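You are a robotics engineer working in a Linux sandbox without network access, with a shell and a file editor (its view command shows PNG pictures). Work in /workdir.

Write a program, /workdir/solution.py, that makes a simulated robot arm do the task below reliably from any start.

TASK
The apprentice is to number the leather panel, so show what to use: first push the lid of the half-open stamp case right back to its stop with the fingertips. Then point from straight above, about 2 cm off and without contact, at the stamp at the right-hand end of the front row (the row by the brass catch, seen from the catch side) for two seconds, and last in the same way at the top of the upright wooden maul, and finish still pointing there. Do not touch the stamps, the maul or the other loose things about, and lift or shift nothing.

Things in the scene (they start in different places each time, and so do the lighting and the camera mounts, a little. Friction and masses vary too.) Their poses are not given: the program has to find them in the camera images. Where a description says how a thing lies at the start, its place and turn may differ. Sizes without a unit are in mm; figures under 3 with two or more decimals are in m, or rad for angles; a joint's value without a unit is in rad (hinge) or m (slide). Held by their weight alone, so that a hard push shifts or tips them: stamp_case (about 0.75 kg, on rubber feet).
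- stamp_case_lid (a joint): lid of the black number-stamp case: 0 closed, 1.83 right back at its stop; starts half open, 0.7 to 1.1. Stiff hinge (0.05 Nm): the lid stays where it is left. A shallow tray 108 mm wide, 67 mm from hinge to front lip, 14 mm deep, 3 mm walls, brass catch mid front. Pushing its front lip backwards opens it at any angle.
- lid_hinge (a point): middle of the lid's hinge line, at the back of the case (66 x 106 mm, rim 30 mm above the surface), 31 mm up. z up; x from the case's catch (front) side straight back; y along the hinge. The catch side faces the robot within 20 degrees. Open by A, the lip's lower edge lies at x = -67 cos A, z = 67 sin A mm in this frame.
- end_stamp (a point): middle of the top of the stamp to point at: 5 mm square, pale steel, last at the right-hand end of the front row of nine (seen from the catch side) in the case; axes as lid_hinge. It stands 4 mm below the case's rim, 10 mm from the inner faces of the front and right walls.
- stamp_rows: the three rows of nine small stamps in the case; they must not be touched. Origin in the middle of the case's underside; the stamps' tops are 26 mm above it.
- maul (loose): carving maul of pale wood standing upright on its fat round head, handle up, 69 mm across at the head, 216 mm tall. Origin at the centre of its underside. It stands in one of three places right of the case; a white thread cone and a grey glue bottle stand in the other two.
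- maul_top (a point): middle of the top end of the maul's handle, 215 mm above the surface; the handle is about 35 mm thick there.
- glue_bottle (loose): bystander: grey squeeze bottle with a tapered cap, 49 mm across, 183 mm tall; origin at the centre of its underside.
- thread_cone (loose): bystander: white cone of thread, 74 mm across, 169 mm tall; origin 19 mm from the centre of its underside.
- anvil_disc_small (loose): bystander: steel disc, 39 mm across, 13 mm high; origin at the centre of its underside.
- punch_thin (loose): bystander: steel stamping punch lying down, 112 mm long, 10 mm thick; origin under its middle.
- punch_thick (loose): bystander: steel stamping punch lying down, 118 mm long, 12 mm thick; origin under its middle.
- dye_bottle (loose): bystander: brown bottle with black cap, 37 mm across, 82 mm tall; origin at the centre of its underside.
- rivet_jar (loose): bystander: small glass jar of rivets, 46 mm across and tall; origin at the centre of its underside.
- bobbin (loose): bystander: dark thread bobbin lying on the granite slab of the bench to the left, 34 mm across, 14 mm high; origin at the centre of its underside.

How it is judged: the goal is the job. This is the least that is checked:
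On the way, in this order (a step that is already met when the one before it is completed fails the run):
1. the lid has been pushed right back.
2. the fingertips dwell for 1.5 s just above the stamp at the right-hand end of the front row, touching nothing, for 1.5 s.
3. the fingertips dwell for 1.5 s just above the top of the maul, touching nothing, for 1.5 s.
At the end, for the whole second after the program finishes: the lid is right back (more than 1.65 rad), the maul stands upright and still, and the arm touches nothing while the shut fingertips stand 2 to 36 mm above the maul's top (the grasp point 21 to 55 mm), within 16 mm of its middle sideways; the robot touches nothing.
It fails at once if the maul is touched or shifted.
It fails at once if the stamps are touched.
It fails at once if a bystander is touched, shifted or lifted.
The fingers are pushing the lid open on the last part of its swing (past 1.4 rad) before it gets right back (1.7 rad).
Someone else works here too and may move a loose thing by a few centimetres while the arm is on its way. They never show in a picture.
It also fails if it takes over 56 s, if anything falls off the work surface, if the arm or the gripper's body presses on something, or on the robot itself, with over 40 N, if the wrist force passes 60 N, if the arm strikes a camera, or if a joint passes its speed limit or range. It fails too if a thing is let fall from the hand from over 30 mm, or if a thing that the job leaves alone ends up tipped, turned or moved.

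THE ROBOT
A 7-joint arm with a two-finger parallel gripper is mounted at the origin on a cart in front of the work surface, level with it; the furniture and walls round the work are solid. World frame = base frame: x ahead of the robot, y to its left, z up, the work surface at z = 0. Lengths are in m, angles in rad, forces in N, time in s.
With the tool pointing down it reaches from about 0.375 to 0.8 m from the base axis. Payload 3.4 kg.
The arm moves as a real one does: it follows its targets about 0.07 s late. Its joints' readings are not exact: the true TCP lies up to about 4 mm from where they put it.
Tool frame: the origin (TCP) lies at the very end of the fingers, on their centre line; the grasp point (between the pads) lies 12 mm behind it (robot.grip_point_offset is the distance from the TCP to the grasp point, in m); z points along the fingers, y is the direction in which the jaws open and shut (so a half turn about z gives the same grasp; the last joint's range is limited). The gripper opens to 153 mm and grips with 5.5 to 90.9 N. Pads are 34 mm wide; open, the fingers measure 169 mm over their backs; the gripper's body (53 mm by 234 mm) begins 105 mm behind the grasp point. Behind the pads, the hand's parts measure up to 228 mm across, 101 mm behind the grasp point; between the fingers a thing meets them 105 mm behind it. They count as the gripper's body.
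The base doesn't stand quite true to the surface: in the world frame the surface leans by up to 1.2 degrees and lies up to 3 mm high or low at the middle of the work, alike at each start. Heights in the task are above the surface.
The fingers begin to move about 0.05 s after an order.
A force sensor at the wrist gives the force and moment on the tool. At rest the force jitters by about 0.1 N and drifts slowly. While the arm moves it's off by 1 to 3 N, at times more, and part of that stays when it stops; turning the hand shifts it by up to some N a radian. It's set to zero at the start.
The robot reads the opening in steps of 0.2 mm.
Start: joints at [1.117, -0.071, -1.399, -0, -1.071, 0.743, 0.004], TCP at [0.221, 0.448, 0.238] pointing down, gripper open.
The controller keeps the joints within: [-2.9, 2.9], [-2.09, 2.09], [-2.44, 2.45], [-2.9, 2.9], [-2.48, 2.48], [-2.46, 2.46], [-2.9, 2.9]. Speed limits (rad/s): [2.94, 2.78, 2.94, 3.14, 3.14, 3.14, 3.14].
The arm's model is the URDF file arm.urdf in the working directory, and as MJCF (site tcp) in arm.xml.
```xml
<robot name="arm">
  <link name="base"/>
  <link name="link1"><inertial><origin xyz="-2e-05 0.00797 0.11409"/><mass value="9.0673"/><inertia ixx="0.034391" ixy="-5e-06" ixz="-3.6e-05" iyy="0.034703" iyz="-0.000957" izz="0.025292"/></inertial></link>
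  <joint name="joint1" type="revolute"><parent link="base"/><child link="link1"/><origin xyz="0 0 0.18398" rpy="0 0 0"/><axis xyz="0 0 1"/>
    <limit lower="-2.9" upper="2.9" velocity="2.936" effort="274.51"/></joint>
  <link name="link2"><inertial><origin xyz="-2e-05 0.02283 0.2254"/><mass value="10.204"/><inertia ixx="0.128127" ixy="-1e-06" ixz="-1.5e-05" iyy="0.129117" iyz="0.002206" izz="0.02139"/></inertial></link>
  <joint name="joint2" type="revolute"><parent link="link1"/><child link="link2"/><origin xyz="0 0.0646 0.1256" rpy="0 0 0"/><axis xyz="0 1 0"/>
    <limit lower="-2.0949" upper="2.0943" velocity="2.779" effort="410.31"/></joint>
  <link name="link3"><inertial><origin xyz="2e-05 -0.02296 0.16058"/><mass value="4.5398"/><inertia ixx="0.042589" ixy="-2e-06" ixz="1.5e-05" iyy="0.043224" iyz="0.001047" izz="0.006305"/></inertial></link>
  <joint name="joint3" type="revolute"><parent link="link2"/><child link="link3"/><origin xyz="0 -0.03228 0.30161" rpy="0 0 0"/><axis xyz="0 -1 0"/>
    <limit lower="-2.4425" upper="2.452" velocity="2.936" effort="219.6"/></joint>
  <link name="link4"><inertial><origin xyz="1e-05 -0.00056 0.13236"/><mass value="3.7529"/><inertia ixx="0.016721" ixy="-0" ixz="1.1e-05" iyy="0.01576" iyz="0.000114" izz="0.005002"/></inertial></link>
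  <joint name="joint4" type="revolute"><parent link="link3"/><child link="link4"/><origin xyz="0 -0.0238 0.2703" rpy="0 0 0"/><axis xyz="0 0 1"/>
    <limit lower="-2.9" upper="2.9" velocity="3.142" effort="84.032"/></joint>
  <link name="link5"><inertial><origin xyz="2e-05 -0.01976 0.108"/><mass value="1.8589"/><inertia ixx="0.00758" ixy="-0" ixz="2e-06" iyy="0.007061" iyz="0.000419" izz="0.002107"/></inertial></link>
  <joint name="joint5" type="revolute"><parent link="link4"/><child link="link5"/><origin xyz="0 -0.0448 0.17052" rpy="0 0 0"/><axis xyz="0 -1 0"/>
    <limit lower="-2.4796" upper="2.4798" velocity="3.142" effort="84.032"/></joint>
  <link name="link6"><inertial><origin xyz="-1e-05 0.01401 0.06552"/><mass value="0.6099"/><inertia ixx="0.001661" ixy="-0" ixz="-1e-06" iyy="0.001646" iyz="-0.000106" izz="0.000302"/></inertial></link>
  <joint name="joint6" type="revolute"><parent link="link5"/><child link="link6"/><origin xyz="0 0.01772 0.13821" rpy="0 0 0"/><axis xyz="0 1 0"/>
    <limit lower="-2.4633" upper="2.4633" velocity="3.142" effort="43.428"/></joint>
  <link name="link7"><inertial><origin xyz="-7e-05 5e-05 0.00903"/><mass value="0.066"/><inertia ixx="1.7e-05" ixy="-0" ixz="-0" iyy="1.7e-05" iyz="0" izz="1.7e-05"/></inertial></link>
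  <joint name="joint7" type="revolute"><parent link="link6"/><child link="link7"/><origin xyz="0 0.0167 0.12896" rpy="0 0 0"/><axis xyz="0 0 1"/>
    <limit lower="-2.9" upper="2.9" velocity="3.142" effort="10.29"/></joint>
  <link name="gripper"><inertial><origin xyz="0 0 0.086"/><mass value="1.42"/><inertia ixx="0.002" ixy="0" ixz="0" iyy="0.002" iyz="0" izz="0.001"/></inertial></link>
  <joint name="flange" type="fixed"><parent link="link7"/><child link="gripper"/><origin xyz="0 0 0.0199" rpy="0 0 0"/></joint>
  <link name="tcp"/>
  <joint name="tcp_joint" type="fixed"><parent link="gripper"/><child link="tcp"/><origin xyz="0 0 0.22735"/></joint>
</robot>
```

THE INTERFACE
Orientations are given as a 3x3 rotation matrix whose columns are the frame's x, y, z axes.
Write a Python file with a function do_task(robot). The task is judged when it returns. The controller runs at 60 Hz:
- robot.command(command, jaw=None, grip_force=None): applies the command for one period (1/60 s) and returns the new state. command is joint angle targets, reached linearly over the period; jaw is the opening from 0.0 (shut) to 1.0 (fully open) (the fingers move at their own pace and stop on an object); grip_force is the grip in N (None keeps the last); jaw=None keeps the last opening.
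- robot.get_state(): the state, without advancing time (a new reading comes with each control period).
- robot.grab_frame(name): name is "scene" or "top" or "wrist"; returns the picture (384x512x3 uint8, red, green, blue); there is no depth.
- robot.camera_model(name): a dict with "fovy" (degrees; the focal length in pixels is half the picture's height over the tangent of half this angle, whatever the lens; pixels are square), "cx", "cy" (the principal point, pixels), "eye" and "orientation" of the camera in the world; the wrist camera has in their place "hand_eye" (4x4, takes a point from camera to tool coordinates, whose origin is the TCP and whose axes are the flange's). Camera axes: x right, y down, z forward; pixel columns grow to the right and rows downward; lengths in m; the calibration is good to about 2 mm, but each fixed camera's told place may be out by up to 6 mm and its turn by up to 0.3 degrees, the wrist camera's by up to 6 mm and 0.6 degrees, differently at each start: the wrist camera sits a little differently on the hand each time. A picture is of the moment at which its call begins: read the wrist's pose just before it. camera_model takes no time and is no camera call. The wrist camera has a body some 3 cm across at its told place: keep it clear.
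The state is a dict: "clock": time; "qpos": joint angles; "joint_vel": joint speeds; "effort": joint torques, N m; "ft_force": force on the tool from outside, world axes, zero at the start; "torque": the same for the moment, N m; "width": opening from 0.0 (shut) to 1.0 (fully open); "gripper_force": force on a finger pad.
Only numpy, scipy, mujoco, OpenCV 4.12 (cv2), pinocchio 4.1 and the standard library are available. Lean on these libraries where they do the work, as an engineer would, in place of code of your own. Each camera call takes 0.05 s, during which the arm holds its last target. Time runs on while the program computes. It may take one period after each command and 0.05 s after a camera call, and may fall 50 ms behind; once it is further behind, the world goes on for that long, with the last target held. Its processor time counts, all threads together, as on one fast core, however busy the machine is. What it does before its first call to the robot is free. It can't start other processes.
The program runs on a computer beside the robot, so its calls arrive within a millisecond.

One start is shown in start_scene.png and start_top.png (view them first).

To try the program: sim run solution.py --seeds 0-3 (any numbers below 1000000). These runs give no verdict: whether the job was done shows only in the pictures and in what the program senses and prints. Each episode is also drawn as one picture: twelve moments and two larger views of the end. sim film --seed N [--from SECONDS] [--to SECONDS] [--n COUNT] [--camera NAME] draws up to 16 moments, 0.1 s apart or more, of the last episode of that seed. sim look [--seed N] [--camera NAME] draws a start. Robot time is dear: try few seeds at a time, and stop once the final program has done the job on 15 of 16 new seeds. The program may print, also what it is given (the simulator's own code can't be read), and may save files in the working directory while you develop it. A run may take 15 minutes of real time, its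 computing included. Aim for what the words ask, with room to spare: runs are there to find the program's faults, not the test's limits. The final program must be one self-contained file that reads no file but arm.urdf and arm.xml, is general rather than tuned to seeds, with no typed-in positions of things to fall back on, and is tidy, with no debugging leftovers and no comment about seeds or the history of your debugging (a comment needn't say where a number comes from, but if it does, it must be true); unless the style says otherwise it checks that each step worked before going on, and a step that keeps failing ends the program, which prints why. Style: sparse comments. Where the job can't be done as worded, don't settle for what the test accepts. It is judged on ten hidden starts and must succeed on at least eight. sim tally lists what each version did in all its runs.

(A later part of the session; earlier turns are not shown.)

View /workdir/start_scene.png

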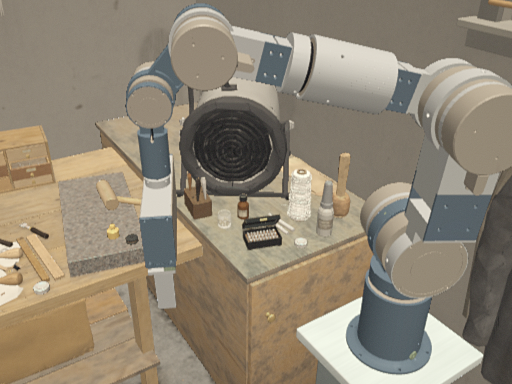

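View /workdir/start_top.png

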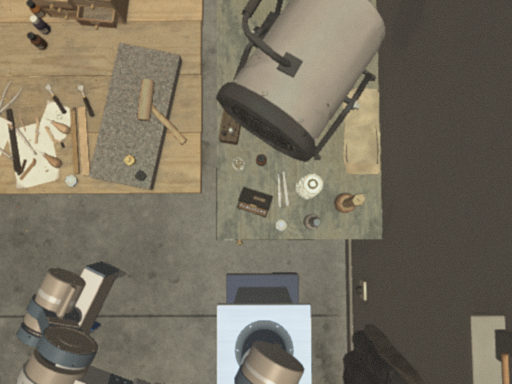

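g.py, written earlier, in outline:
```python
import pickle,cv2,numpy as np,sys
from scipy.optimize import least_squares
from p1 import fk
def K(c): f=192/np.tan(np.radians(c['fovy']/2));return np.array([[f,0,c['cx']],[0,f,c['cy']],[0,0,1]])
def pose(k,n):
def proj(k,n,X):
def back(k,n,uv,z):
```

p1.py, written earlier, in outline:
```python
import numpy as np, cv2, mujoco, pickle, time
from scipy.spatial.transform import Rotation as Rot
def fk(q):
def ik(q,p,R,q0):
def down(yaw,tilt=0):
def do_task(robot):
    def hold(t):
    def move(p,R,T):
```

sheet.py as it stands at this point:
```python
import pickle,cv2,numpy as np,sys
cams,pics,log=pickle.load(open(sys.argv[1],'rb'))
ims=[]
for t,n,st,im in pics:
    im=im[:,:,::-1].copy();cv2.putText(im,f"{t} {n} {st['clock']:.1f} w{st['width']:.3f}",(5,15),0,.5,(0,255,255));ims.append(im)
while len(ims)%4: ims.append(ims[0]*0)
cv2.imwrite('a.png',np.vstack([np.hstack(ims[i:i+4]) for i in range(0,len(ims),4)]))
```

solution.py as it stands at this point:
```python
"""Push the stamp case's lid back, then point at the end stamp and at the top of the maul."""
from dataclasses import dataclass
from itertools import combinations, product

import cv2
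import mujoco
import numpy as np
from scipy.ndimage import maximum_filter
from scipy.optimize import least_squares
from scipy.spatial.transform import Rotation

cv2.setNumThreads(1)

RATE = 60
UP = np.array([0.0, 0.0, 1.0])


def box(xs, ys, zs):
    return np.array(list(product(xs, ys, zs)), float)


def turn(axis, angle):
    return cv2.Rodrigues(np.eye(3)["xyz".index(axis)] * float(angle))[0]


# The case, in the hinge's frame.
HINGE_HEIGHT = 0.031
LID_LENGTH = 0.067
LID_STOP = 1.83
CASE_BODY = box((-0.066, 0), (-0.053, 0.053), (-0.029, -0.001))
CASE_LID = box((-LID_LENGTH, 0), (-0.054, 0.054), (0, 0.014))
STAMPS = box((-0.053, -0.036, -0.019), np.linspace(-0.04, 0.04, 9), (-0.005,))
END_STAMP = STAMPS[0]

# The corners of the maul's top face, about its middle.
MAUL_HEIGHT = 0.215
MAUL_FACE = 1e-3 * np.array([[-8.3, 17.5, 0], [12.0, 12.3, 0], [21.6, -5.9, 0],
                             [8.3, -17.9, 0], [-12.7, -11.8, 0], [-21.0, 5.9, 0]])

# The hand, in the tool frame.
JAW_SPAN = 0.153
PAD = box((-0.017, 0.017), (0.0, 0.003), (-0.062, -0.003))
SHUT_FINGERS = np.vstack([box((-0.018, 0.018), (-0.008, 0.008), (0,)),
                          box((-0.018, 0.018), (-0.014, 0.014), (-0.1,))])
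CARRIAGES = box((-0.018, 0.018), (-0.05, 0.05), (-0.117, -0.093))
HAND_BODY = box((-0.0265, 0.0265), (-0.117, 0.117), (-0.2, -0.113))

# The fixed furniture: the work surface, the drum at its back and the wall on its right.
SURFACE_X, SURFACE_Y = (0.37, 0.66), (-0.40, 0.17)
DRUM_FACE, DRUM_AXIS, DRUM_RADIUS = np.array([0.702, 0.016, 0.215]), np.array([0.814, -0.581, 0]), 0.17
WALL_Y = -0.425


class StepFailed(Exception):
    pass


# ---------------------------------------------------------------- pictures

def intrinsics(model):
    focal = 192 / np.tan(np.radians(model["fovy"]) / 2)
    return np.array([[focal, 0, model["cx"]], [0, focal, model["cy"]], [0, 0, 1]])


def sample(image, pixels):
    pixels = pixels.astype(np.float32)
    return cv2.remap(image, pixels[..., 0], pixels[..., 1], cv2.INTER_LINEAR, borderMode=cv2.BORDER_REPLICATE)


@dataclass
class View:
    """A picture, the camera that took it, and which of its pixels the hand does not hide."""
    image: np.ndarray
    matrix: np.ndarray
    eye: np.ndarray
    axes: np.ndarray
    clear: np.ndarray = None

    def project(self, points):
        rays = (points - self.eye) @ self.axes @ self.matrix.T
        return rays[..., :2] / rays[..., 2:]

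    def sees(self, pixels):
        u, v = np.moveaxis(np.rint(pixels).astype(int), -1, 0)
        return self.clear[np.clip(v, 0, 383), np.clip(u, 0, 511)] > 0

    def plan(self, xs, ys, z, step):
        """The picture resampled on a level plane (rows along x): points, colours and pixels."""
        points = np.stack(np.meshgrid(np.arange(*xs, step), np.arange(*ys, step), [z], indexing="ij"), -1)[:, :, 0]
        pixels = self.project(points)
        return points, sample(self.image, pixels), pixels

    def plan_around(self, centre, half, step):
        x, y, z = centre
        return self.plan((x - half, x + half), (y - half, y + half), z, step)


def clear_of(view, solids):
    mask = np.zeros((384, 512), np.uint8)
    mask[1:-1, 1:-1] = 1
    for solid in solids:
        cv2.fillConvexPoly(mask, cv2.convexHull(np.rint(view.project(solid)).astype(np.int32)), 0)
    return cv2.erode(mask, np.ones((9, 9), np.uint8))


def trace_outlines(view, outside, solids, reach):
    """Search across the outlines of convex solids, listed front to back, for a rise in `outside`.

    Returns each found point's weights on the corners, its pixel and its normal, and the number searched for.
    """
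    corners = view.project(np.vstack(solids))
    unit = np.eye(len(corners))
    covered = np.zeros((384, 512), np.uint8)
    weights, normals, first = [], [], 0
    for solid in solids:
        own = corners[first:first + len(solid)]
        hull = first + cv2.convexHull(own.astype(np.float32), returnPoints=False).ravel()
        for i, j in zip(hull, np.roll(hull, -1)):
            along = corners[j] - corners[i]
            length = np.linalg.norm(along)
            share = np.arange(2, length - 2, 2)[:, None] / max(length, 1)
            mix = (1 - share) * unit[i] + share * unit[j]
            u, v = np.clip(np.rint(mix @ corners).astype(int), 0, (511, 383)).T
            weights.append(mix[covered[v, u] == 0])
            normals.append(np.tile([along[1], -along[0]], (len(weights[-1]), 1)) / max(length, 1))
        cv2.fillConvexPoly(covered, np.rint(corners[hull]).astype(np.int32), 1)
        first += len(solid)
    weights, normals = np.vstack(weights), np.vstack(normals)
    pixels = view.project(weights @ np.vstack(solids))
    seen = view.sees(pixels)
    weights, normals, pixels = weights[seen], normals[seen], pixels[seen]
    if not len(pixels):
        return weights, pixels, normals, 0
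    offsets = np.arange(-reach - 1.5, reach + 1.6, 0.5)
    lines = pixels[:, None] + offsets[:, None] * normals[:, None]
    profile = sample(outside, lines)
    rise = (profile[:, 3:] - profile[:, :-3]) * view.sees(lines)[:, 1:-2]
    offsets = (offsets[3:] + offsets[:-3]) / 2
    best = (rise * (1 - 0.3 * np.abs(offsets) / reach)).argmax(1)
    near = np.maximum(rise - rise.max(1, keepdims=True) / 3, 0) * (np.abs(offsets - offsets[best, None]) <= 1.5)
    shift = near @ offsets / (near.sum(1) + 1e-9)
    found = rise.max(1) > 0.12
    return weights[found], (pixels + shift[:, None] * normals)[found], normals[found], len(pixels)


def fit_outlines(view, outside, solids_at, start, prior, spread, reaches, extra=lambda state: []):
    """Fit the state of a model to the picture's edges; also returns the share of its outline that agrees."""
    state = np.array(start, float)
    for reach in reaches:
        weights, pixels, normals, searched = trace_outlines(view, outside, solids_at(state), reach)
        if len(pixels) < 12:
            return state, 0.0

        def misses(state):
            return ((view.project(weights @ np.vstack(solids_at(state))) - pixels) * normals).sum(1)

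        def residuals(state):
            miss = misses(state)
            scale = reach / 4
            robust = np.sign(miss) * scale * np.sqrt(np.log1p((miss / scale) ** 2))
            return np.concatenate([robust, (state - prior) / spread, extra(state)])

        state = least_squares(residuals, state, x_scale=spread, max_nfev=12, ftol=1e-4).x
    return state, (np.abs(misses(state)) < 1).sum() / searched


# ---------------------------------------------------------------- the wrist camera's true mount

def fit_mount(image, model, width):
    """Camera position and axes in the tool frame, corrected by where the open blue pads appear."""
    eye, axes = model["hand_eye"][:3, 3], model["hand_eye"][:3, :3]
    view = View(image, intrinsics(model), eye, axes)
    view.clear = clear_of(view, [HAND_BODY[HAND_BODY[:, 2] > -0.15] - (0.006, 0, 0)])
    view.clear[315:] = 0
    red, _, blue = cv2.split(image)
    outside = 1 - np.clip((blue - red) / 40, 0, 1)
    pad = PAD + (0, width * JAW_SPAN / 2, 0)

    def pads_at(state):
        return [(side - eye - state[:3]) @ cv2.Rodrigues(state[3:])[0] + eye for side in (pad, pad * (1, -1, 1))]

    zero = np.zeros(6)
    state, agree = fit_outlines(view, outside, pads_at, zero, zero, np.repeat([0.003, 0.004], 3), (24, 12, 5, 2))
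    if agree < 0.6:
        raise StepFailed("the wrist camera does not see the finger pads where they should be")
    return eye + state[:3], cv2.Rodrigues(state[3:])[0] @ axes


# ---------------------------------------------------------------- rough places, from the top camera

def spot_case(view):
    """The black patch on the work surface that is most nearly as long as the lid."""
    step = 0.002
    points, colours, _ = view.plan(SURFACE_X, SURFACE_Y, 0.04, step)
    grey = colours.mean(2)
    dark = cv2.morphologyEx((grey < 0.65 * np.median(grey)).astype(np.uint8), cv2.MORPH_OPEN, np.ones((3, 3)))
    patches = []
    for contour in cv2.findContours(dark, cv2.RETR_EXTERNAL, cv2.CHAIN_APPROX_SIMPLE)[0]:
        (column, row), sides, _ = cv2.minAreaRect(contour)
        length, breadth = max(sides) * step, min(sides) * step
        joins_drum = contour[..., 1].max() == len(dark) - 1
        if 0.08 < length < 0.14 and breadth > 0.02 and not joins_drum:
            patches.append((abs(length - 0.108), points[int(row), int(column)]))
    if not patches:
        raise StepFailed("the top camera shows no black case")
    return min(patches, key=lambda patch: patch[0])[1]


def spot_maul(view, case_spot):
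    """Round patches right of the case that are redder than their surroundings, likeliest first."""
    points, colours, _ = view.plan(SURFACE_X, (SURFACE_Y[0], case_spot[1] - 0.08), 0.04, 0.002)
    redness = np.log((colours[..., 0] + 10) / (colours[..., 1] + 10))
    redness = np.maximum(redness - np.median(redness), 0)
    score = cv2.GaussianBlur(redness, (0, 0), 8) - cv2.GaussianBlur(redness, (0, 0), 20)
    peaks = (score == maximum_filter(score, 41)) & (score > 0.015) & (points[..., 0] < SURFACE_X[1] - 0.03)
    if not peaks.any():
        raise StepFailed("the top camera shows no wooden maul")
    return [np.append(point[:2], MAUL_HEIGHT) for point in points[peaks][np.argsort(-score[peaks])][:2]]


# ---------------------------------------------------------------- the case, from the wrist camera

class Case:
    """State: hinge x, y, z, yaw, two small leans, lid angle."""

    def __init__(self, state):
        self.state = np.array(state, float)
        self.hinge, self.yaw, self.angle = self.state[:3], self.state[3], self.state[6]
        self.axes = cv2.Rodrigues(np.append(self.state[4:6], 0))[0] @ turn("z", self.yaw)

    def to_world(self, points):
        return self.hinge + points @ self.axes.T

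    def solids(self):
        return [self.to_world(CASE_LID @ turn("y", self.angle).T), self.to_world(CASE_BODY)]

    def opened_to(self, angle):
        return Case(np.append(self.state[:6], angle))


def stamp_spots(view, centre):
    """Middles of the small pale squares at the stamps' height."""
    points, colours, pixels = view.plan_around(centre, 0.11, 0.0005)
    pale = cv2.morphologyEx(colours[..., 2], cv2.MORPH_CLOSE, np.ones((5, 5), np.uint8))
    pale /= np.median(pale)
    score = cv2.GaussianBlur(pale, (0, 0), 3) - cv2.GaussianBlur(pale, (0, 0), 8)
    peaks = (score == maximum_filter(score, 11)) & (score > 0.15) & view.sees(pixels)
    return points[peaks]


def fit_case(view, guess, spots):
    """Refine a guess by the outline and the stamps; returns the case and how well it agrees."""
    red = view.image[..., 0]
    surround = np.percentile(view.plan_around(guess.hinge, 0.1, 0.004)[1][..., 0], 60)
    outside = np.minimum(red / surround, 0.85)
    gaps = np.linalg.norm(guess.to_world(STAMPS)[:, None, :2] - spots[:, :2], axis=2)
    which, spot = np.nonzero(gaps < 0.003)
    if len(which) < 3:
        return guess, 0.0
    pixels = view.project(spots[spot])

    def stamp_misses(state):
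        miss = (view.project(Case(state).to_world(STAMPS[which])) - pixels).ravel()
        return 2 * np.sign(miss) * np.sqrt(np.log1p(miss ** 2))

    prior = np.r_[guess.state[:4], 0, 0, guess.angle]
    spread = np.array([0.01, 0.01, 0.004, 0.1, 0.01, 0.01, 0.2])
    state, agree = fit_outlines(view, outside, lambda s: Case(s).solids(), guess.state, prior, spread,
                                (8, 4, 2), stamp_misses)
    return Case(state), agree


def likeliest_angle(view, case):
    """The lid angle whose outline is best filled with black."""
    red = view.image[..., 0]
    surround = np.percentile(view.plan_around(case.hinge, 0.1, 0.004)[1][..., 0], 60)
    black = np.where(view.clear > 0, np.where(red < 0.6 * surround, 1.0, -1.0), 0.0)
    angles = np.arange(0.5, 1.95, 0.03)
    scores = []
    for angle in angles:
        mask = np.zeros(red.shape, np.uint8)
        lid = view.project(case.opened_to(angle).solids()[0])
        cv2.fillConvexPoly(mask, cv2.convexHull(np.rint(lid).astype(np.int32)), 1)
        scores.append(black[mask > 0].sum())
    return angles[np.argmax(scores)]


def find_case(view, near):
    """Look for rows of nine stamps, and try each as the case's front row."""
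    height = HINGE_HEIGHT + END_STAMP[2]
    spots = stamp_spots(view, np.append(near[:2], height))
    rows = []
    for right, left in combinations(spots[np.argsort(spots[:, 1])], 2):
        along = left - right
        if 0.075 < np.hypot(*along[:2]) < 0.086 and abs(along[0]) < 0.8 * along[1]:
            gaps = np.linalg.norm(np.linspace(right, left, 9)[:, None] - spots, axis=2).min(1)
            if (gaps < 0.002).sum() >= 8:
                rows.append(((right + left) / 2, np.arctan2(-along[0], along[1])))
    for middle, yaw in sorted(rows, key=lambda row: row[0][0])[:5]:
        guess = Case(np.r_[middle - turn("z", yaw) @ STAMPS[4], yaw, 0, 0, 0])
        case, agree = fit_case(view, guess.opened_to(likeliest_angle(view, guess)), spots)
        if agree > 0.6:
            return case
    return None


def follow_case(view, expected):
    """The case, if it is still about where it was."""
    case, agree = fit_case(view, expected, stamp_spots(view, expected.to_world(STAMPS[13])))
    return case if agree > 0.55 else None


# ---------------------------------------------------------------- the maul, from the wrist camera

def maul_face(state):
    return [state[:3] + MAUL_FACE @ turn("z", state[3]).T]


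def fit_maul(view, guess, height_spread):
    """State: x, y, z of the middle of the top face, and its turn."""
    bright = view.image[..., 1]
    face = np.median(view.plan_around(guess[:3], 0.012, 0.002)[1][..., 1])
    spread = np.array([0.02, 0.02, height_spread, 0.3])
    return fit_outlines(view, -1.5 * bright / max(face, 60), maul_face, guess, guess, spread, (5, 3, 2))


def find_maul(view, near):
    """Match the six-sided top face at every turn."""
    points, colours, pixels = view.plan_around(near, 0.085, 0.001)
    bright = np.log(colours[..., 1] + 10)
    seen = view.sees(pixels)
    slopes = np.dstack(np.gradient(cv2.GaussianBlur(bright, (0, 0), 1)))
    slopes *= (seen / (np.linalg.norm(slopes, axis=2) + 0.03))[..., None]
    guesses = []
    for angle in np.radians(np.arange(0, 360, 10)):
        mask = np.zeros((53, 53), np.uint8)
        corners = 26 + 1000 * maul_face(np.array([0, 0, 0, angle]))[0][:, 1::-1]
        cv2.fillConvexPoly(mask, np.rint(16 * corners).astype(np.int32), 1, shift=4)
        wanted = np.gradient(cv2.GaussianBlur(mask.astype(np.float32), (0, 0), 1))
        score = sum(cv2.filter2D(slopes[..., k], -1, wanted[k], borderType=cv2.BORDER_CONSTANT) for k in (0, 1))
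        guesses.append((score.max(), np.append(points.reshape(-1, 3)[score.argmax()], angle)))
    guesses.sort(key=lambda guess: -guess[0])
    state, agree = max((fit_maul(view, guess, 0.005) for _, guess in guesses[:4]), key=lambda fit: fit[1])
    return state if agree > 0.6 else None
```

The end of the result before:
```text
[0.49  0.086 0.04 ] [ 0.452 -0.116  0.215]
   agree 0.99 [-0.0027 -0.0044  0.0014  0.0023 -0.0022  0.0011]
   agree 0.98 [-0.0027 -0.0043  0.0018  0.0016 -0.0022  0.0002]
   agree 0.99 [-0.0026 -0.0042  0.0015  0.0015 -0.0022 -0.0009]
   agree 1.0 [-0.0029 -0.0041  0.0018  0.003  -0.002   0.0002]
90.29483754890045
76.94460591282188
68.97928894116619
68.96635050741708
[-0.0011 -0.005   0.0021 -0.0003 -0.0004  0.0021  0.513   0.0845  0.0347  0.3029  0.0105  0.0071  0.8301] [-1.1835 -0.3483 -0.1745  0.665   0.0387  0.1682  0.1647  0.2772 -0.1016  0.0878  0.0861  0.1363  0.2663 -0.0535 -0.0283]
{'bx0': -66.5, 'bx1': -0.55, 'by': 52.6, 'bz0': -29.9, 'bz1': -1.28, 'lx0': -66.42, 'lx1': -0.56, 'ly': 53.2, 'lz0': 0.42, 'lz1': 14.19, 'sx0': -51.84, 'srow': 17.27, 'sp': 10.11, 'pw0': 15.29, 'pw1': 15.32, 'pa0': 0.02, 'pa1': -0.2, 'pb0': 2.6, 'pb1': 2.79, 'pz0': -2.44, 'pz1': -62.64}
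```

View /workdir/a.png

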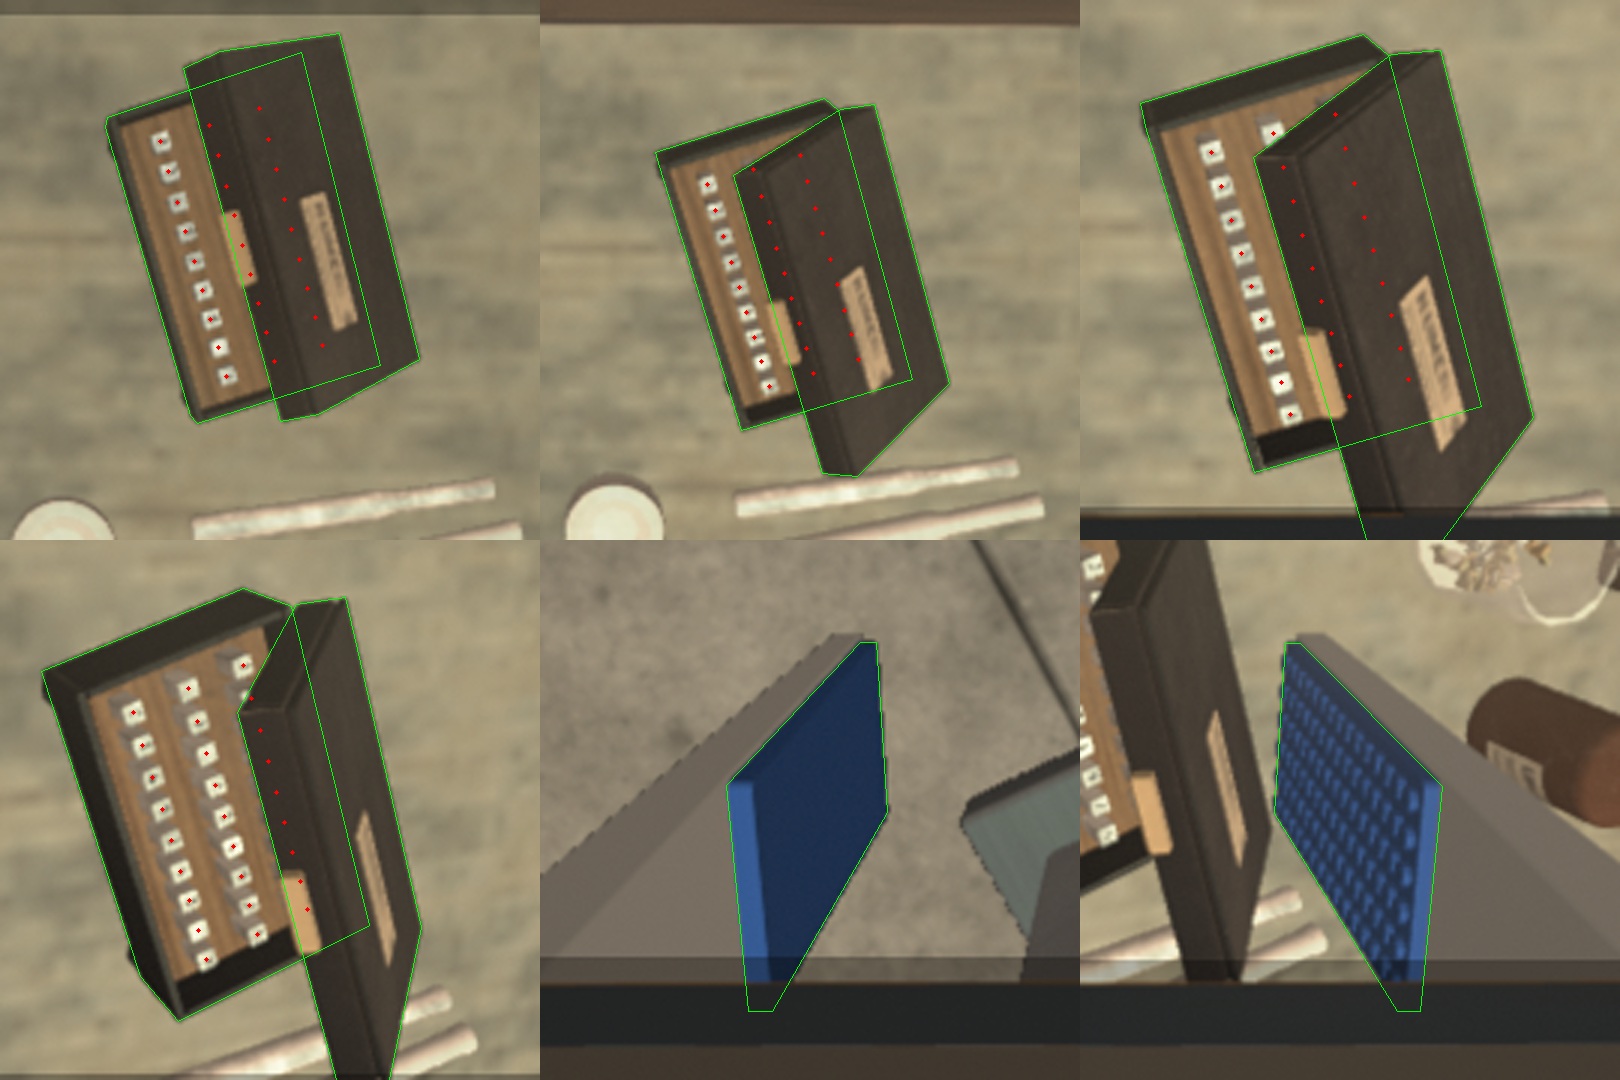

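```bash
cd /workdir; cat > g4.py <<'E'
from g import *
import p1,mujoco
H=cams['wrist']['hand_eye'];H[:3,3]+=[-.0011,-.005,.0021]
def tri(obs):
    A=np.zeros((3,3));b=np.zeros(3)
    for k,n,uv in obs:
        e,R=pose(k,n);r=R@np.linalg.solve(K(cams[n]),[*uv,1]);r/=np.linalg.norm(r);M=np.eye(3)-np.outer(r,r);A+=M;b+=M@e
    return np.linalg.solve(A,b)
def yz(obs):
    A=[];b=[]
    for k,n,uv in obs:
        e,R=pose(k,n);r=R@np.linalg.solve(K(cams[n]),[*uv,1]);A.append([r[2],-r[1]]);b.append(r[2]*e[1]-r[1]*e[2])
    return np.linalg.lstsq(A,b,rcond=None)[:2]
print('skirt top/wall',yz([('m2','wrist',(40+300/5-.4,170+198/5-.4)),('hi','wrist',(80+420/5-.4,245+167/5-.4)),('s','top',(310+187/5-.4,240+230/5-.4))]))
print('socket',yz([('m2','wrist',(40+250/5-.4,170+372/5-.4)),('hi','wrist',(80+230/5-.4,245+428/5-.4)),('s','top',(310+258/5-.4,240+230/5-.4))]))
ims=[]
th=np.linspace(0,2*np.pi,40)
for k,n in[('m2','top'),('hi','top'),('s','scene'),('m2','scene')]:
    fk(P[k,n][0]['qpos']);im=cv2.resize(P[k,n][1][...,::-1],None,fx=2,fy=2,interpolation=cv2.INTER_CUBIC)
    for b,y,r in[(5,-.06,.055),(6,-.085,.046)]:
        X=p1.D.xpos[b]+np.c_[r*np.cos(th),y+0*th,r*np.sin(th)]@p1.D.xmat[b].reshape(3,3).T
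        cv2.polylines(im,[np.rint(proj(k,n,X)*2+.5).astype(np.int32)],True,(0,255,0))
    ims.append(im)
cv2.imwrite('a.png',np.vstack([np.hstack(ims[:2]),np.hstack(ims[2:])]))
E
python3 g4.py
```

View /workdir/a.png

```text
skirt top/wall (array([-0.4239, -0.6062]), array([0.]))
socket (array([-0.427 , -0.3406]), array([0.]))
```

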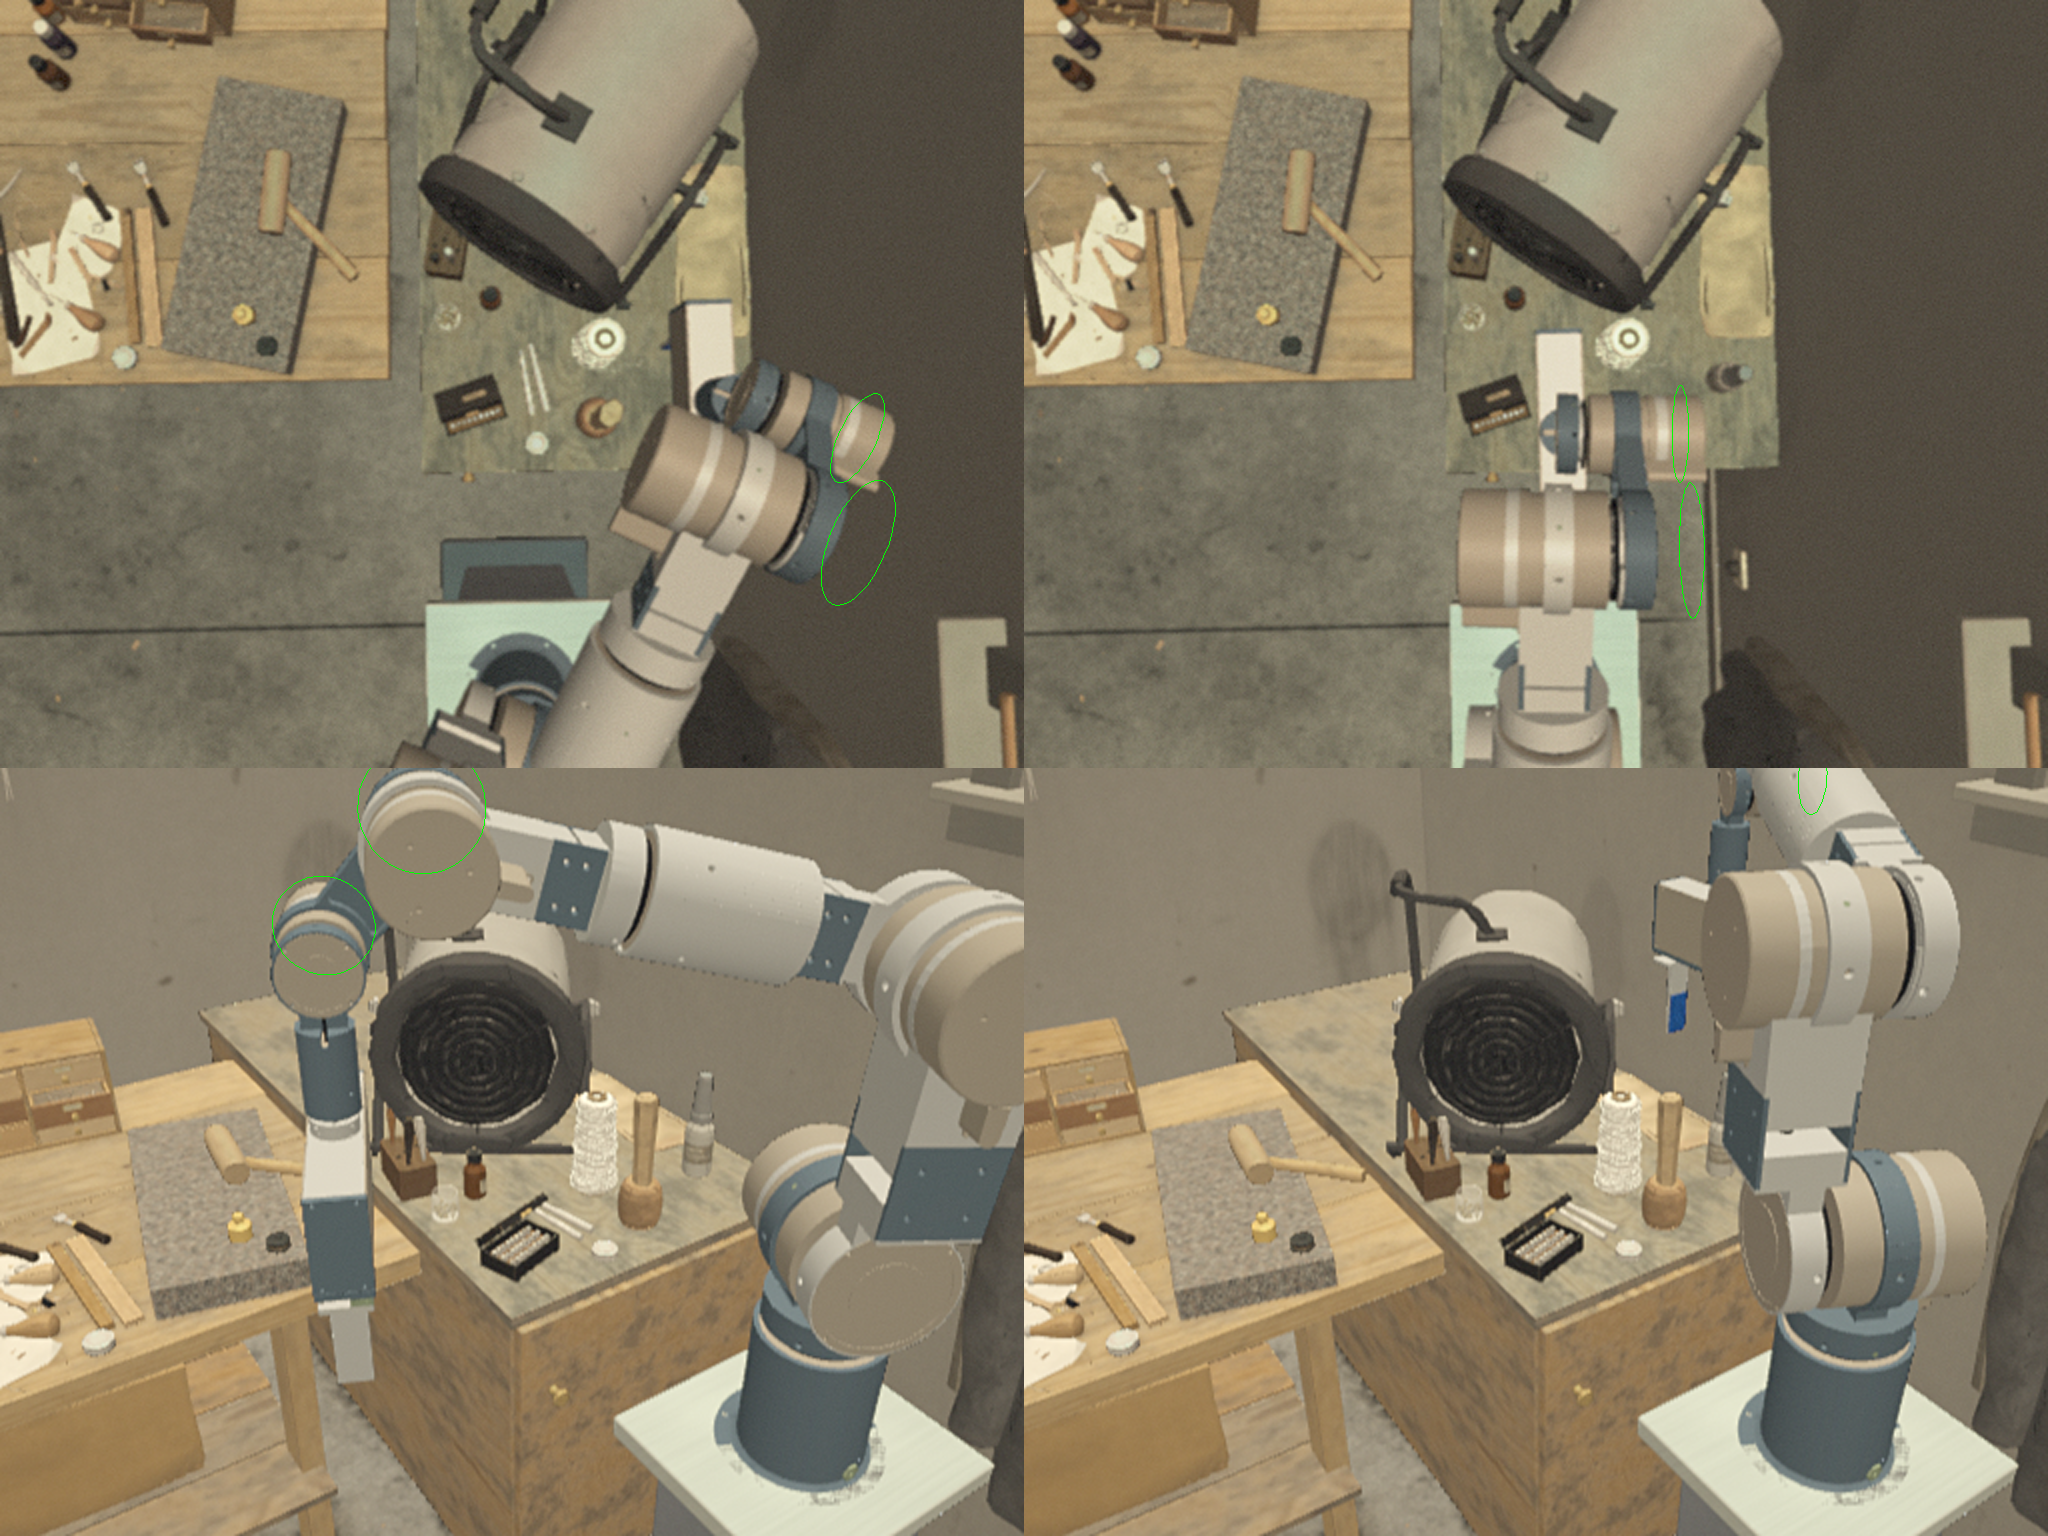

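```bash
cd /workdir; python3 - <<'E'
s=open('solution.py').read()
def rep(a,b):
    global s
    assert a in s,a
    s=s.replace(a,b)
rep('''CASE_BODY = box((-0.066, 0), (-0.053, 0.053), (-0.029, -0.001))
CASE_LID = box((-LID_LENGTH, 0), (-0.054, 0.054), (0, 0.014))
STAMPS = box((-0.053, -0.036, -0.019), np.linspace(-0.04, 0.04, 9), (-0.005,))''','''CASE_BODY = box((-0.0665, -0.0005), (-0.0526, 0.0526), (-0.030, -0.0013))
CASE_LID = box((-0.0664, -0.0005), (-0.0532, 0.0532), (0.0004, 0.0142))
STAMPS = box((-0.0518, -0.0345, -0.0172), np.linspace(-0.0404, 0.0404, 9), (-0.005,))''')
rep('LID_LENGTH = 0.067','LIP_RADII = (0.064, 0.067)')
rep('PAD = box((-0.017, 0.017), (0.0, 0.003), (-0.062, -0.003))','PAD = box((-0.0153, 0.0153), (0.0, 0.0027), (-0.0626, -0.0024))')
rep('''HAND_BODY = box((-0.0265, 0.0265), (-0.117, 0.117), (-0.2, -0.113))
''','''HAND_POINTS = np.vstack([box((-0.0265, 0.0265), np.linspace(-0.117, 0.117, 19), np.linspace(-0.205, -0.113, 4)),
                         box((-0.018, 0.018), (-0.012, 0.012), np.linspace(-0.1, 0, 6)),
                         box((-0.095, -0.055), (0.005, 0.045), (-0.228, -0.188))])
FIRST_HIDDEN_ROW = 322
WRIST_MOTOR = np.array([[0.044 * np.cos(a), -0.107, 0.044 * np.sin(a)] for a in np.arange(16) * np.pi / 8])  # on link6
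''')
rep('WALL_Y = -0.425','WALL_Y = -0.427')
rep('RATE = 60\n','''RATE = 60
ATTEMPTS = 3
HOVER = 0.021
DWELL = 2.1
''')
rep('    mask[1:-1, 1:-1] = 1','    mask[1:FIRST_HIDDEN_ROW, 1:-1] = 1')
rep('''    view.clear = clear_of(view, [HAND_BODY[HAND_BODY[:, 2] > -0.15] - (0.006, 0, 0)])
    view.clear[315:] = 0
''','''    view.clear = clear_of(view, [])
''')
rep('''    state, agree = max((fit_maul(view, guess, 0.005) for _, guess in guesses[:4]), key=lambda fit: fit[1])
    return state if agree > 0.6 else None
''','''    state, agree = max((fit_maul(view, guess, 0.005) for _, guess in guesses[:4]), key=lambda fit: fit[1])
    return state if agree > 0.7 and abs(state[2] - MAUL_HEIGHT) < 0.02 else None


def follow_maul(view, expected):
    """The maul's top, if it is still about where it was."""
    state, agree = fit_maul(view, expected, 0.0005)
    return state if agree > 0.6 else None
''')
s+='''

# ---------------------------------------------------------------- the arm

def hand_axes(yaw=0.0, tilt=0.0, lean=0.0):
    """Fingers down, jaws along x, camera on the left; tilt leans the wrist towards the robot, lean to the left."""
    down = np.array([[0, -1, 0], [-1, 0, 0], [0, 0, -1.0]])
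    return turn("x", -lean) @ turn("z", yaw) @ turn("y", -tilt) @ down


def eased(seconds):
    share = np.linspace(0, 1, int(seconds * RATE) + 1)[1:]
    return share ** 3 * (10 - 15 * share + 6 * share ** 2)


class Arm:
    def __init__(self, robot):
        self.model = mujoco.MjModel.from_xml_path("arm.xml")
        self.data = mujoco.MjData(self.model)
        self.robot = robot
        self.state = robot.get_state()
        self.joints = np.array(self.state["qpos"])
        self.upright_bend = self.joints[5]

    def tool_pose(self, joints):
        self.data.qpos[:] = joints
        mujoco.mj_kinematics(self.model, self.data)
        return self.data.site("tcp").xpos.copy(), self.data.site("tcp").xmat.reshape(3, 3).copy()

    def pose(self):
        return self.tool_pose(self.joints)

    def solve(self, joints, point, axes):
        """Inverse kinematics. The spare joint unbends the wrist as the hand tilts, so that the elbow need not fold."""
        bend = self.upright_bend - 1.8 * (axes[:2, 2] @ point[:2]) / np.hypot(*point[:2])
        jacobian = np.zeros((7, 7))
        jacobian[6, 5] = 1
        for _ in range(30):
            at, facing = self.tool_pose(joints)
            error = np.r_[point - at, cv2.Rodrigues(axes @ facing.T)[0].ravel(), bend - joints[5]]
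            if np.abs(error).max() < 2e-5:
                low, high = self.model.jnt_range.T
                return joints if np.all((low + 0.03 < joints) & (joints < high - 0.03)) else None
            mujoco.mj_comPos(self.model, self.data)
            mujoco.mj_jacSite(self.model, self.data, jacobian[:3], jacobian[3:6], 0)
            step = np.linalg.solve(jacobian, error)
            joints = joints + step / max(1, np.abs(step).max() / 0.3)
        return None

    def clearance(self, joints):
        """How far the hand and wrist are from the drum and the wall."""
        if joints is None:
            return -np.inf
        point, axes = self.tool_pose(joints)
        link = self.data.body("link6")
        points = np.vstack([point + HAND_POINTS @ axes.T, link.xpos + WRIST_MOTOR @ link.xmat.reshape(3, 3).T])
        before = (DRUM_FACE - points) @ DRUM_AXIS
        beside = np.linalg.norm(np.cross(points - DRUM_FACE, DRUM_AXIS), axis=1) - DRUM_RADIUS
        drum = np.where((before > 0) & (beside > 0), np.hypot(before, beside), np.maximum(before, beside))
        return min(drum.min(), points[:, 1].min() - WALL_Y)

    def roomy_axes(self, choices, points_for, wanted):
        """The first choice that leaves the wanted clearance at all its points, or else the roomiest."""
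        rooms = []
        for axes in choices:
            rooms.append(min(self.clearance(self.solve(self.joints, point, axes)) for point in points_for(axes)))
            if rooms[-1] >= wanted:
                break
        return choices[np.argmax(rooms)]

    def plan(self, poses):
        path = [self.joints]
        for point, axes in poses:
            path.append(self.solve(path[-1], point, axes))
            if path[-1] is None:
                raise StepFailed(f"the arm cannot reach {point.round(3)}")
        if min(map(self.clearance, path[::-5])) < 0.004:
            raise StepFailed(f"the way to {point.round(3)} is too close to the drum or the wall")
        return path[1:]

    def command(self, joints):
        self.joints = joints
        self.state = self.robot.command(joints, jaw=0.0, grip_force=10.0)
        return np.array(self.state["ft_force"])

    def hold(self, seconds):
        for _ in range(int(seconds * RATE)):
            self.command(self.joints)

    def follow(self, poses, force_limit=10.0):
        path = self.plan(poses)
        resting = np.array(self.state["ft_force"])
        for done, joints in enumerate(path):
            if np.linalg.norm(self.command(joints) - resting) > force_limit:
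                for earlier in path[max(done - 10, 0):done][::-1]:
                    self.command(earlier)
                raise StepFailed("the hand met something it did not expect")

    def move(self, point, axes=None, speed=0.2):
        start, facing = self.pose()
        swing = np.zeros(3) if axes is None else Rotation.from_matrix(axes @ facing.T).as_rotvec()
        seconds = 0.45 + max(np.linalg.norm(point - start) / speed, np.linalg.norm(swing) / 0.8)
        self.follow([(start + share * (point - start), cv2.Rodrigues(share * swing)[0] @ facing)
                     for share in eased(seconds)])

    def rise_to(self, height):
        point, _ = self.pose()
        if point[2] < height:
            self.move(np.append(point[:2], height))


# ---------------------------------------------------------------- the job

def pushing_point(case, angle, axes, gap=0.0):
    """Where the TCP is when the back of the leading finger, just above its tip, is `gap` short of the lid's lip."""
    edges = case.to_world(np.outer(LIP_RADII, (-np.cos(angle), 0, np.sin(angle))))
    lip = edges[np.argmax(edges @ axes[:, 1])]
    return lip + axes @ (0, 0.0085 + gap, 0.009)


class Job:
    def __init__(self, robot):
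        self.robot = robot
        self.arm = Arm(robot)
        model = robot.camera_model("top")
        top = View(self.grab("top"), intrinsics(model), np.array(model["eye"]), np.array(model["orientation"]))
        self.case_spot = spot_case(top)
        self.maul_spots = spot_maul(top, self.case_spot)
        model = robot.camera_model("wrist")
        self.matrix = intrinsics(model)
        self.eye, self.axes = fit_mount(self.grab("wrist"), model, self.arm.state["width"])
        self.clear = clear_of(View(None, self.matrix, self.eye, self.axes), [SHUT_FINGERS, CARRIAGES])

    def grab(self, name):
        return self.robot.grab_frame(name).astype(np.float32)

    def look(self):
        self.arm.hold(0.25)
        point, axes = self.arm.tool_pose(self.robot.get_state()["qpos"])
        return View(self.grab("wrist"), self.matrix, point + axes @ self.eye, axes @ self.axes, self.clear)

    def survey_case(self):
        """Measure the case from above and a little in front."""
        for aside in (0.0, 0.03):
            point = np.append(self.case_spot[:2] + (-0.02 - aside, aside - 0.045), 0.17)
            choices = [hand_axes(tilt=tilt) for tilt in (0.25, 0.35, 0.45)]
            self.arm.rise_to(0.14)
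            self.arm.move(point, self.arm.roomy_axes(choices, lambda _: [point], 0.03), speed=0.25)
            case = find_case(self.look(), self.case_spot)
            if case is not None:
                self.case_spot = case.to_world(STAMPS[13])
                return case
        raise StepFailed("the wrist camera cannot find the stamp case")

    def open_lid(self):
        case = self.survey_case()
        for _ in range(ATTEMPTS):
            self.push_lid(case)
            case = self.survey_case()
            print(f"lid at {case.angle:.2f} rad")
            if case.angle > LID_STOP - 0.06:
                return case
        raise StepFailed("the lid did not go right back")

    def push_lid(self, case):
        """Bring the fingertips before the lip and carry it round its arc; backs off if the case has been moved."""
        arm = self.arm
        choices = [hand_axes(case.yaw, tilt) for tilt in (0.3, 0.4, 0.5, 0.6)]
        axes = arm.roomy_axes(choices, lambda axes: [pushing_point(case, LID_STOP, axes)], 0.03)
        for back in (0.05, 0.0):
            arm.move(pushing_point(case, case.angle, axes, gap=0.012) - back * axes[:, 2], axes, speed=0.12)
            case = follow_case(self.look(), case)
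            if case is None:
                return
        arm.move(pushing_point(case, case.angle, axes), speed=0.03)
        angle = max(case.angle, LID_STOP - 0.22)
        arm.follow([(pushing_point(case, case.angle + share * (angle - case.angle), axes), axes)
                    for share in eased(2.6)], force_limit=5.0)
        seen = follow_case(self.look(), case.opened_to(angle))
        if seen is not None:
            self.creep_to_stop(case, axes, angle, LID_STOP - seen.angle)
        arm.move(arm.pose()[0] + 0.02 * axes[:, 1], speed=0.06)

    def creep_to_stop(self, case, axes, start, remaining):
        """Push on slowly until the force rises above the hinge's drag, well short of tipping the case."""
        swings = np.arange(0, max(remaining, 0) + 0.035, 0.08 / RATE)
        path = self.arm.plan([(pushing_point(case, start + swing, axes), axes) for swing in swings])
        pushes = []
        for joints in path:
            pushes.append(-self.arm.command(joints) @ case.axes[:, 0])
            if len(pushes) > 40 and np.mean(pushes[-3:]) > np.median(pushes[-40:-8]) + 0.6:
                return

    def point_at(self, thing, follow, target_of, axes):
        """Come straight down over a thing, aiming afresh on the way, and dwell. False if it was lost or moved."""
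        arm = self.arm

        def on_target():
            miss = arm.tool_pose(arm.state["qpos"])[0] - target_of(thing) - HOVER * UP
            return np.hypot(*miss[:2]) < 0.002 and abs(miss[2]) < 0.004

        for height in (0.06, HOVER, HOVER, HOVER):
            arm.move(target_of(thing) + height * UP, axes, speed=0.12)
            thing = follow(self.look(), thing)
            if thing is None:
                return False
            if on_target():
                arm.hold(DWELL)
                thing = follow(self.look(), thing)
                return thing is not None and on_target() and arm.state["width"] < 0.02
        return False

    def point_at_stamp(self, case):
        for _ in range(ATTEMPTS):
            stamp = case.to_world(END_STAMP)
            choices = [hand_axes(yaw, tilt) for yaw, tilt in ((0, 0), (0.1, 0), (0.2, 0), (0.3, 0), (0.3, 0.1))]
            axes = self.arm.roomy_axes(choices, lambda _: [stamp + HOVER * UP, stamp + 0.1 * UP], 0.02)
            self.arm.move(stamp + 0.11 * UP, axes)
            if self.point_at(case, follow_case, lambda case: case.to_world(END_STAMP), axes):
                print("pointed at the end stamp")
                return
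            case = self.survey_case()
        raise StepFailed("could not stay over the end stamp")

    def axes_over_maul(self, points_for, wanted):
        """As upright as the wall allows, and turned as little as the drum allows."""
        choices = [hand_axes(yaw, lean=lean) for lean in np.arange(0, 0.3, 0.025) for yaw in (0, -0.4, -0.8, -1.2)]
        return self.arm.roomy_axes(choices, points_for, wanted)

    def survey_maul(self):
        """Measure the maul's top from where the fingers do not hide it."""
        for spot in self.maul_spots:
            for aside in (0.03, 0.06):
                def viewpoint(axes):
                    return spot + axes @ (aside, 0, -0.11)

                axes = self.axes_over_maul(lambda axes: [viewpoint(axes)], 0.03)
                self.arm.rise_to(MAUL_HEIGHT + 0.085)
                self.arm.move(viewpoint(axes), axes)
                maul = find_maul(self.look(), spot)
                if maul is not None:
                    self.maul_spots = [np.append(maul[:2], MAUL_HEIGHT)]
                    return maul
        raise StepFailed("the wrist camera cannot find the top of the maul")

    def point_at_maul(self):
        for _ in range(ATTEMPTS):
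            maul = self.survey_maul()
            axes = self.axes_over_maul(lambda _: [maul[:3] + HOVER * UP], 0.018)
            if self.point_at(maul, follow_maul, lambda maul: maul[:3], axes):
                print(f"pointing at the maul, the hand {np.degrees(np.arccos(min(1, -axes[2, 2]))):.0f} degrees from upright")
                return
        raise StepFailed("could not stay over the top of the maul")


def do_task(robot):
    try:
        job = Job(robot)
        job.point_at_stamp(job.open_lid())
        job.point_at_maul()
    except StepFailed as reason:
        print(f"stopped: {reason}")
'''
open('solution.py','w').write(s)
E
cat > mk.py <<'E'
# builds dev.py = solution.py + recording
s=open('solution.py').read()
s+='''

import pickle
np.set_printoptions(precision=4,suppress=True,linewidth=150)
_REC=[];_LOG=[];_R=[None]
def _spy(name):
    f=globals()[name]
    def g(view,*a):
        r=f(view,*a);st=r.state if isinstance(r,Case) else r
        t=_R[0].get_state()['clock']
        print(f"{t:5.1f} {name} {st} agree {_LAST[0]:.2f}")
        arg=a[0].state if isinstance(a[0],Case) else a[0]
        _REC.append(dict(name=name,t=t,image=view.image.astype(np.uint8),K=view.matrix,eye=view.eye,axes=view.axes,clear=view.clear,arg=arg,out=st,q=_R[0].get_state()['qpos']))
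        return r
    globals()[name]=g
for _n in ['find_case','follow_case','find_maul','follow_maul']: _spy(_n)
_LAST=[0];_fo=fit_outlines
def fit_outlines(*a,**k):
    r=_fo(*a,**k);_LAST[0]=r[1];return r
_cr=Job.creep_to_stop
def _c(self,case,axes,start,rem):
    n=len(_LOG);_cr(self,case,axes,start,rem);F=np.array([-s['ft_force']@case.axes[:,0] for s in _LOG[n:]])
    print('creep: remaining %.3f went %.3f'%(rem,len(F)*.08/60),'rest %.2f'%(-np.mean([s['ft_force'] for s in _LOG[n-10:n]],0)@case.axes[:,0]),np.round(F[len(F)%10:].reshape(-1,10).mean(1),1),np.round(F[-6:],1))
    _MARK.append(len(_LOG))
Job.creep_to_stop=_c;_MARK=[]
class _P:
    def __init__(s,r): s.r=r;s.pics=[]
    def __getattr__(s,n): return getattr(s.r,n)
    def command(s,*a,**k):
        st=s.r.command(*a,**k);_LOG.append(st);return st
    def grab_frame(s,n):
        im=s.r.grab_frame(n)
        if len(s.pics)<2:s.pics.append(im)
        return im
_do=do_task
def do_task(robot):
    _R[0]=robot;p=_P(robot);cams={n:robot.camera_model(n) for n in['top','scene','wrist']}
    try:
        _do(p)
        a=Arm(robot)
        if _MARK:
            n=_MARK[0];print('peak after creep %.2f'%max(np.linalg.norm(s['ft_force']-_LOG[n-1]['ft_force']*0-np.mean([x['ft_force'] for x in _LOG[n+35:n+45]],0)) for s in _LOG[n-5:n+20]))
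        print('min clearance %.3f'%min(a.clearance(s['qpos']) for s in _LOG[::6]))
    finally:
        name='data/r_%05d.pkl'%(int(abs(cams['top']['eye'][1])*1e7)%100000);print(name)
        pickle.dump(dict(cams=cams,pics=p.pics,rec=_REC,log=_LOG,mark=_MARK),open(name,'wb'))
'''
open('dev.py','w').write(s)
E
cat > kin.py <<'E'
# offline check of reach and clearance over the range of places, with a stand-in robot
import numpy as np, solution as S, time, itertools
class R:
    def __init__(s): s.q=np.array([1.117,-.071,-1.399,0,-1.071,.743,.004]);s.t=0;s.v=0;s.L=[]
    def get_state(s): return dict(qpos=s.q,ft_force=np.zeros(3),width=0.,clock=s.t)
    def command(s,q,**k): s.v=max(s.v,np.abs(q-s.q).max()*60);s.q=q;s.t+=1/60;s.L.append(q);return s.get_state()
rng=np.random.default_rng(0);out=[]
for i in range(120):
    c=S.Case([rng.uniform(.47,.58),rng.uniform(0,.11),.031,rng.uniform(-.4,.4),0,0,rng.uniform(.7,1.1)])
    m=np.r_[np.array([(.56,-.145),(.44,-.14),(.46,-.30)][i%3])+rng.uniform(-.045,.045,2),.215,0]
    r=R();j=S.Job.__new__(S.Job);j.robot=r;j.arm=S.Arm(r);j.case_spot=c.to_world(S.STAMPS[13]);j.maul_spots=[m[:3]+np.r_[rng.uniform(-.02,.02,2),0]];j.look=lambda:j.arm.hold(.4)
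    n=[0]
    def fc(v,near): n[0]+=1;return c if n[0]==1 else c.opened_to(1.83)
    S.find_case=fc;S.follow_case=S.follow_maul=lambda v,e:e;S.find_maul=lambda v,e:m;S.print=lambda *a:None
    try:
        j.point_at_stamp(j.open_lid());j.point_at_maul();L=np.array(r.L)
        out.append([r.t,r.v,min(j.arm.clearance(q) for q in L[::5]),np.degrees(np.arccos(min(1,-j.arm.pose()[1][2,2]))),*L.min(0),*L.max(0)])
    except S.StepFailed as e: print(c.state[[0,1,3]].round(3),m.round(3),round(r.t,1),e)
np.set_printoptions(precision=3,suppress=True,linewidth=170);print(np.percentile(out,[0,10,50,90,100],axis=0))
E
python3 mk.py; time python3 kin.py
```

```text
[0.489 0.065 0.367] [ 0.603 -0.138  0.215  0.   ] 24.7 the way to [ 0.603 -0.138  0.275] is too close to the drum or the wall
[ 0.471  0.053 -0.254] [ 0.596 -0.104  0.215  0.   ] 24.6 the way to [ 0.596 -0.104  0.275] is too close to the drum or the wall
[0.552 0.018 0.151] [ 0.597 -0.122  0.215  0.   ] 24.4 the way to [ 0.597 -0.122  0.275] is too close to the drum or the wall
[[29.233  1.158  0.005  0.    -0.59  -0.799 -2.29  -0.531 -1.474 -0.214 -2.186  1.117 -0.071 -1.281 -0.    -0.684  0.744  0.004]
 [29.417  1.183  0.019  0.    -0.548 -0.708 -2.242 -0.202 -1.403  0.211 -2.131  1.117 -0.024 -1.171 -0.    -0.665  0.744  0.004]
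 [29.9    1.236  0.027  0.    -0.381 -0.522 -2.106 -0.109 -1.316  0.219 -1.983  1.117  0.141 -0.972  0.005 -0.64   0.744  0.004]
 [30.667  1.319  0.068  5.73  -0.275 -0.425 -2.022 -0.09  -1.278  0.248 -1.857  1.117  0.433 -0.616  0.115 -0.631  0.744  0.004]
 [31.417  1.789  0.099 10.027 -0.211 -0.382 -1.971 -0.085 -1.278  0.286 -1.435  1.117  0.672 -0.276  0.172 -0.631  0.744  0.004]]

real	0m35.074s
user	0m34.928s
sys	0m0.186s
```

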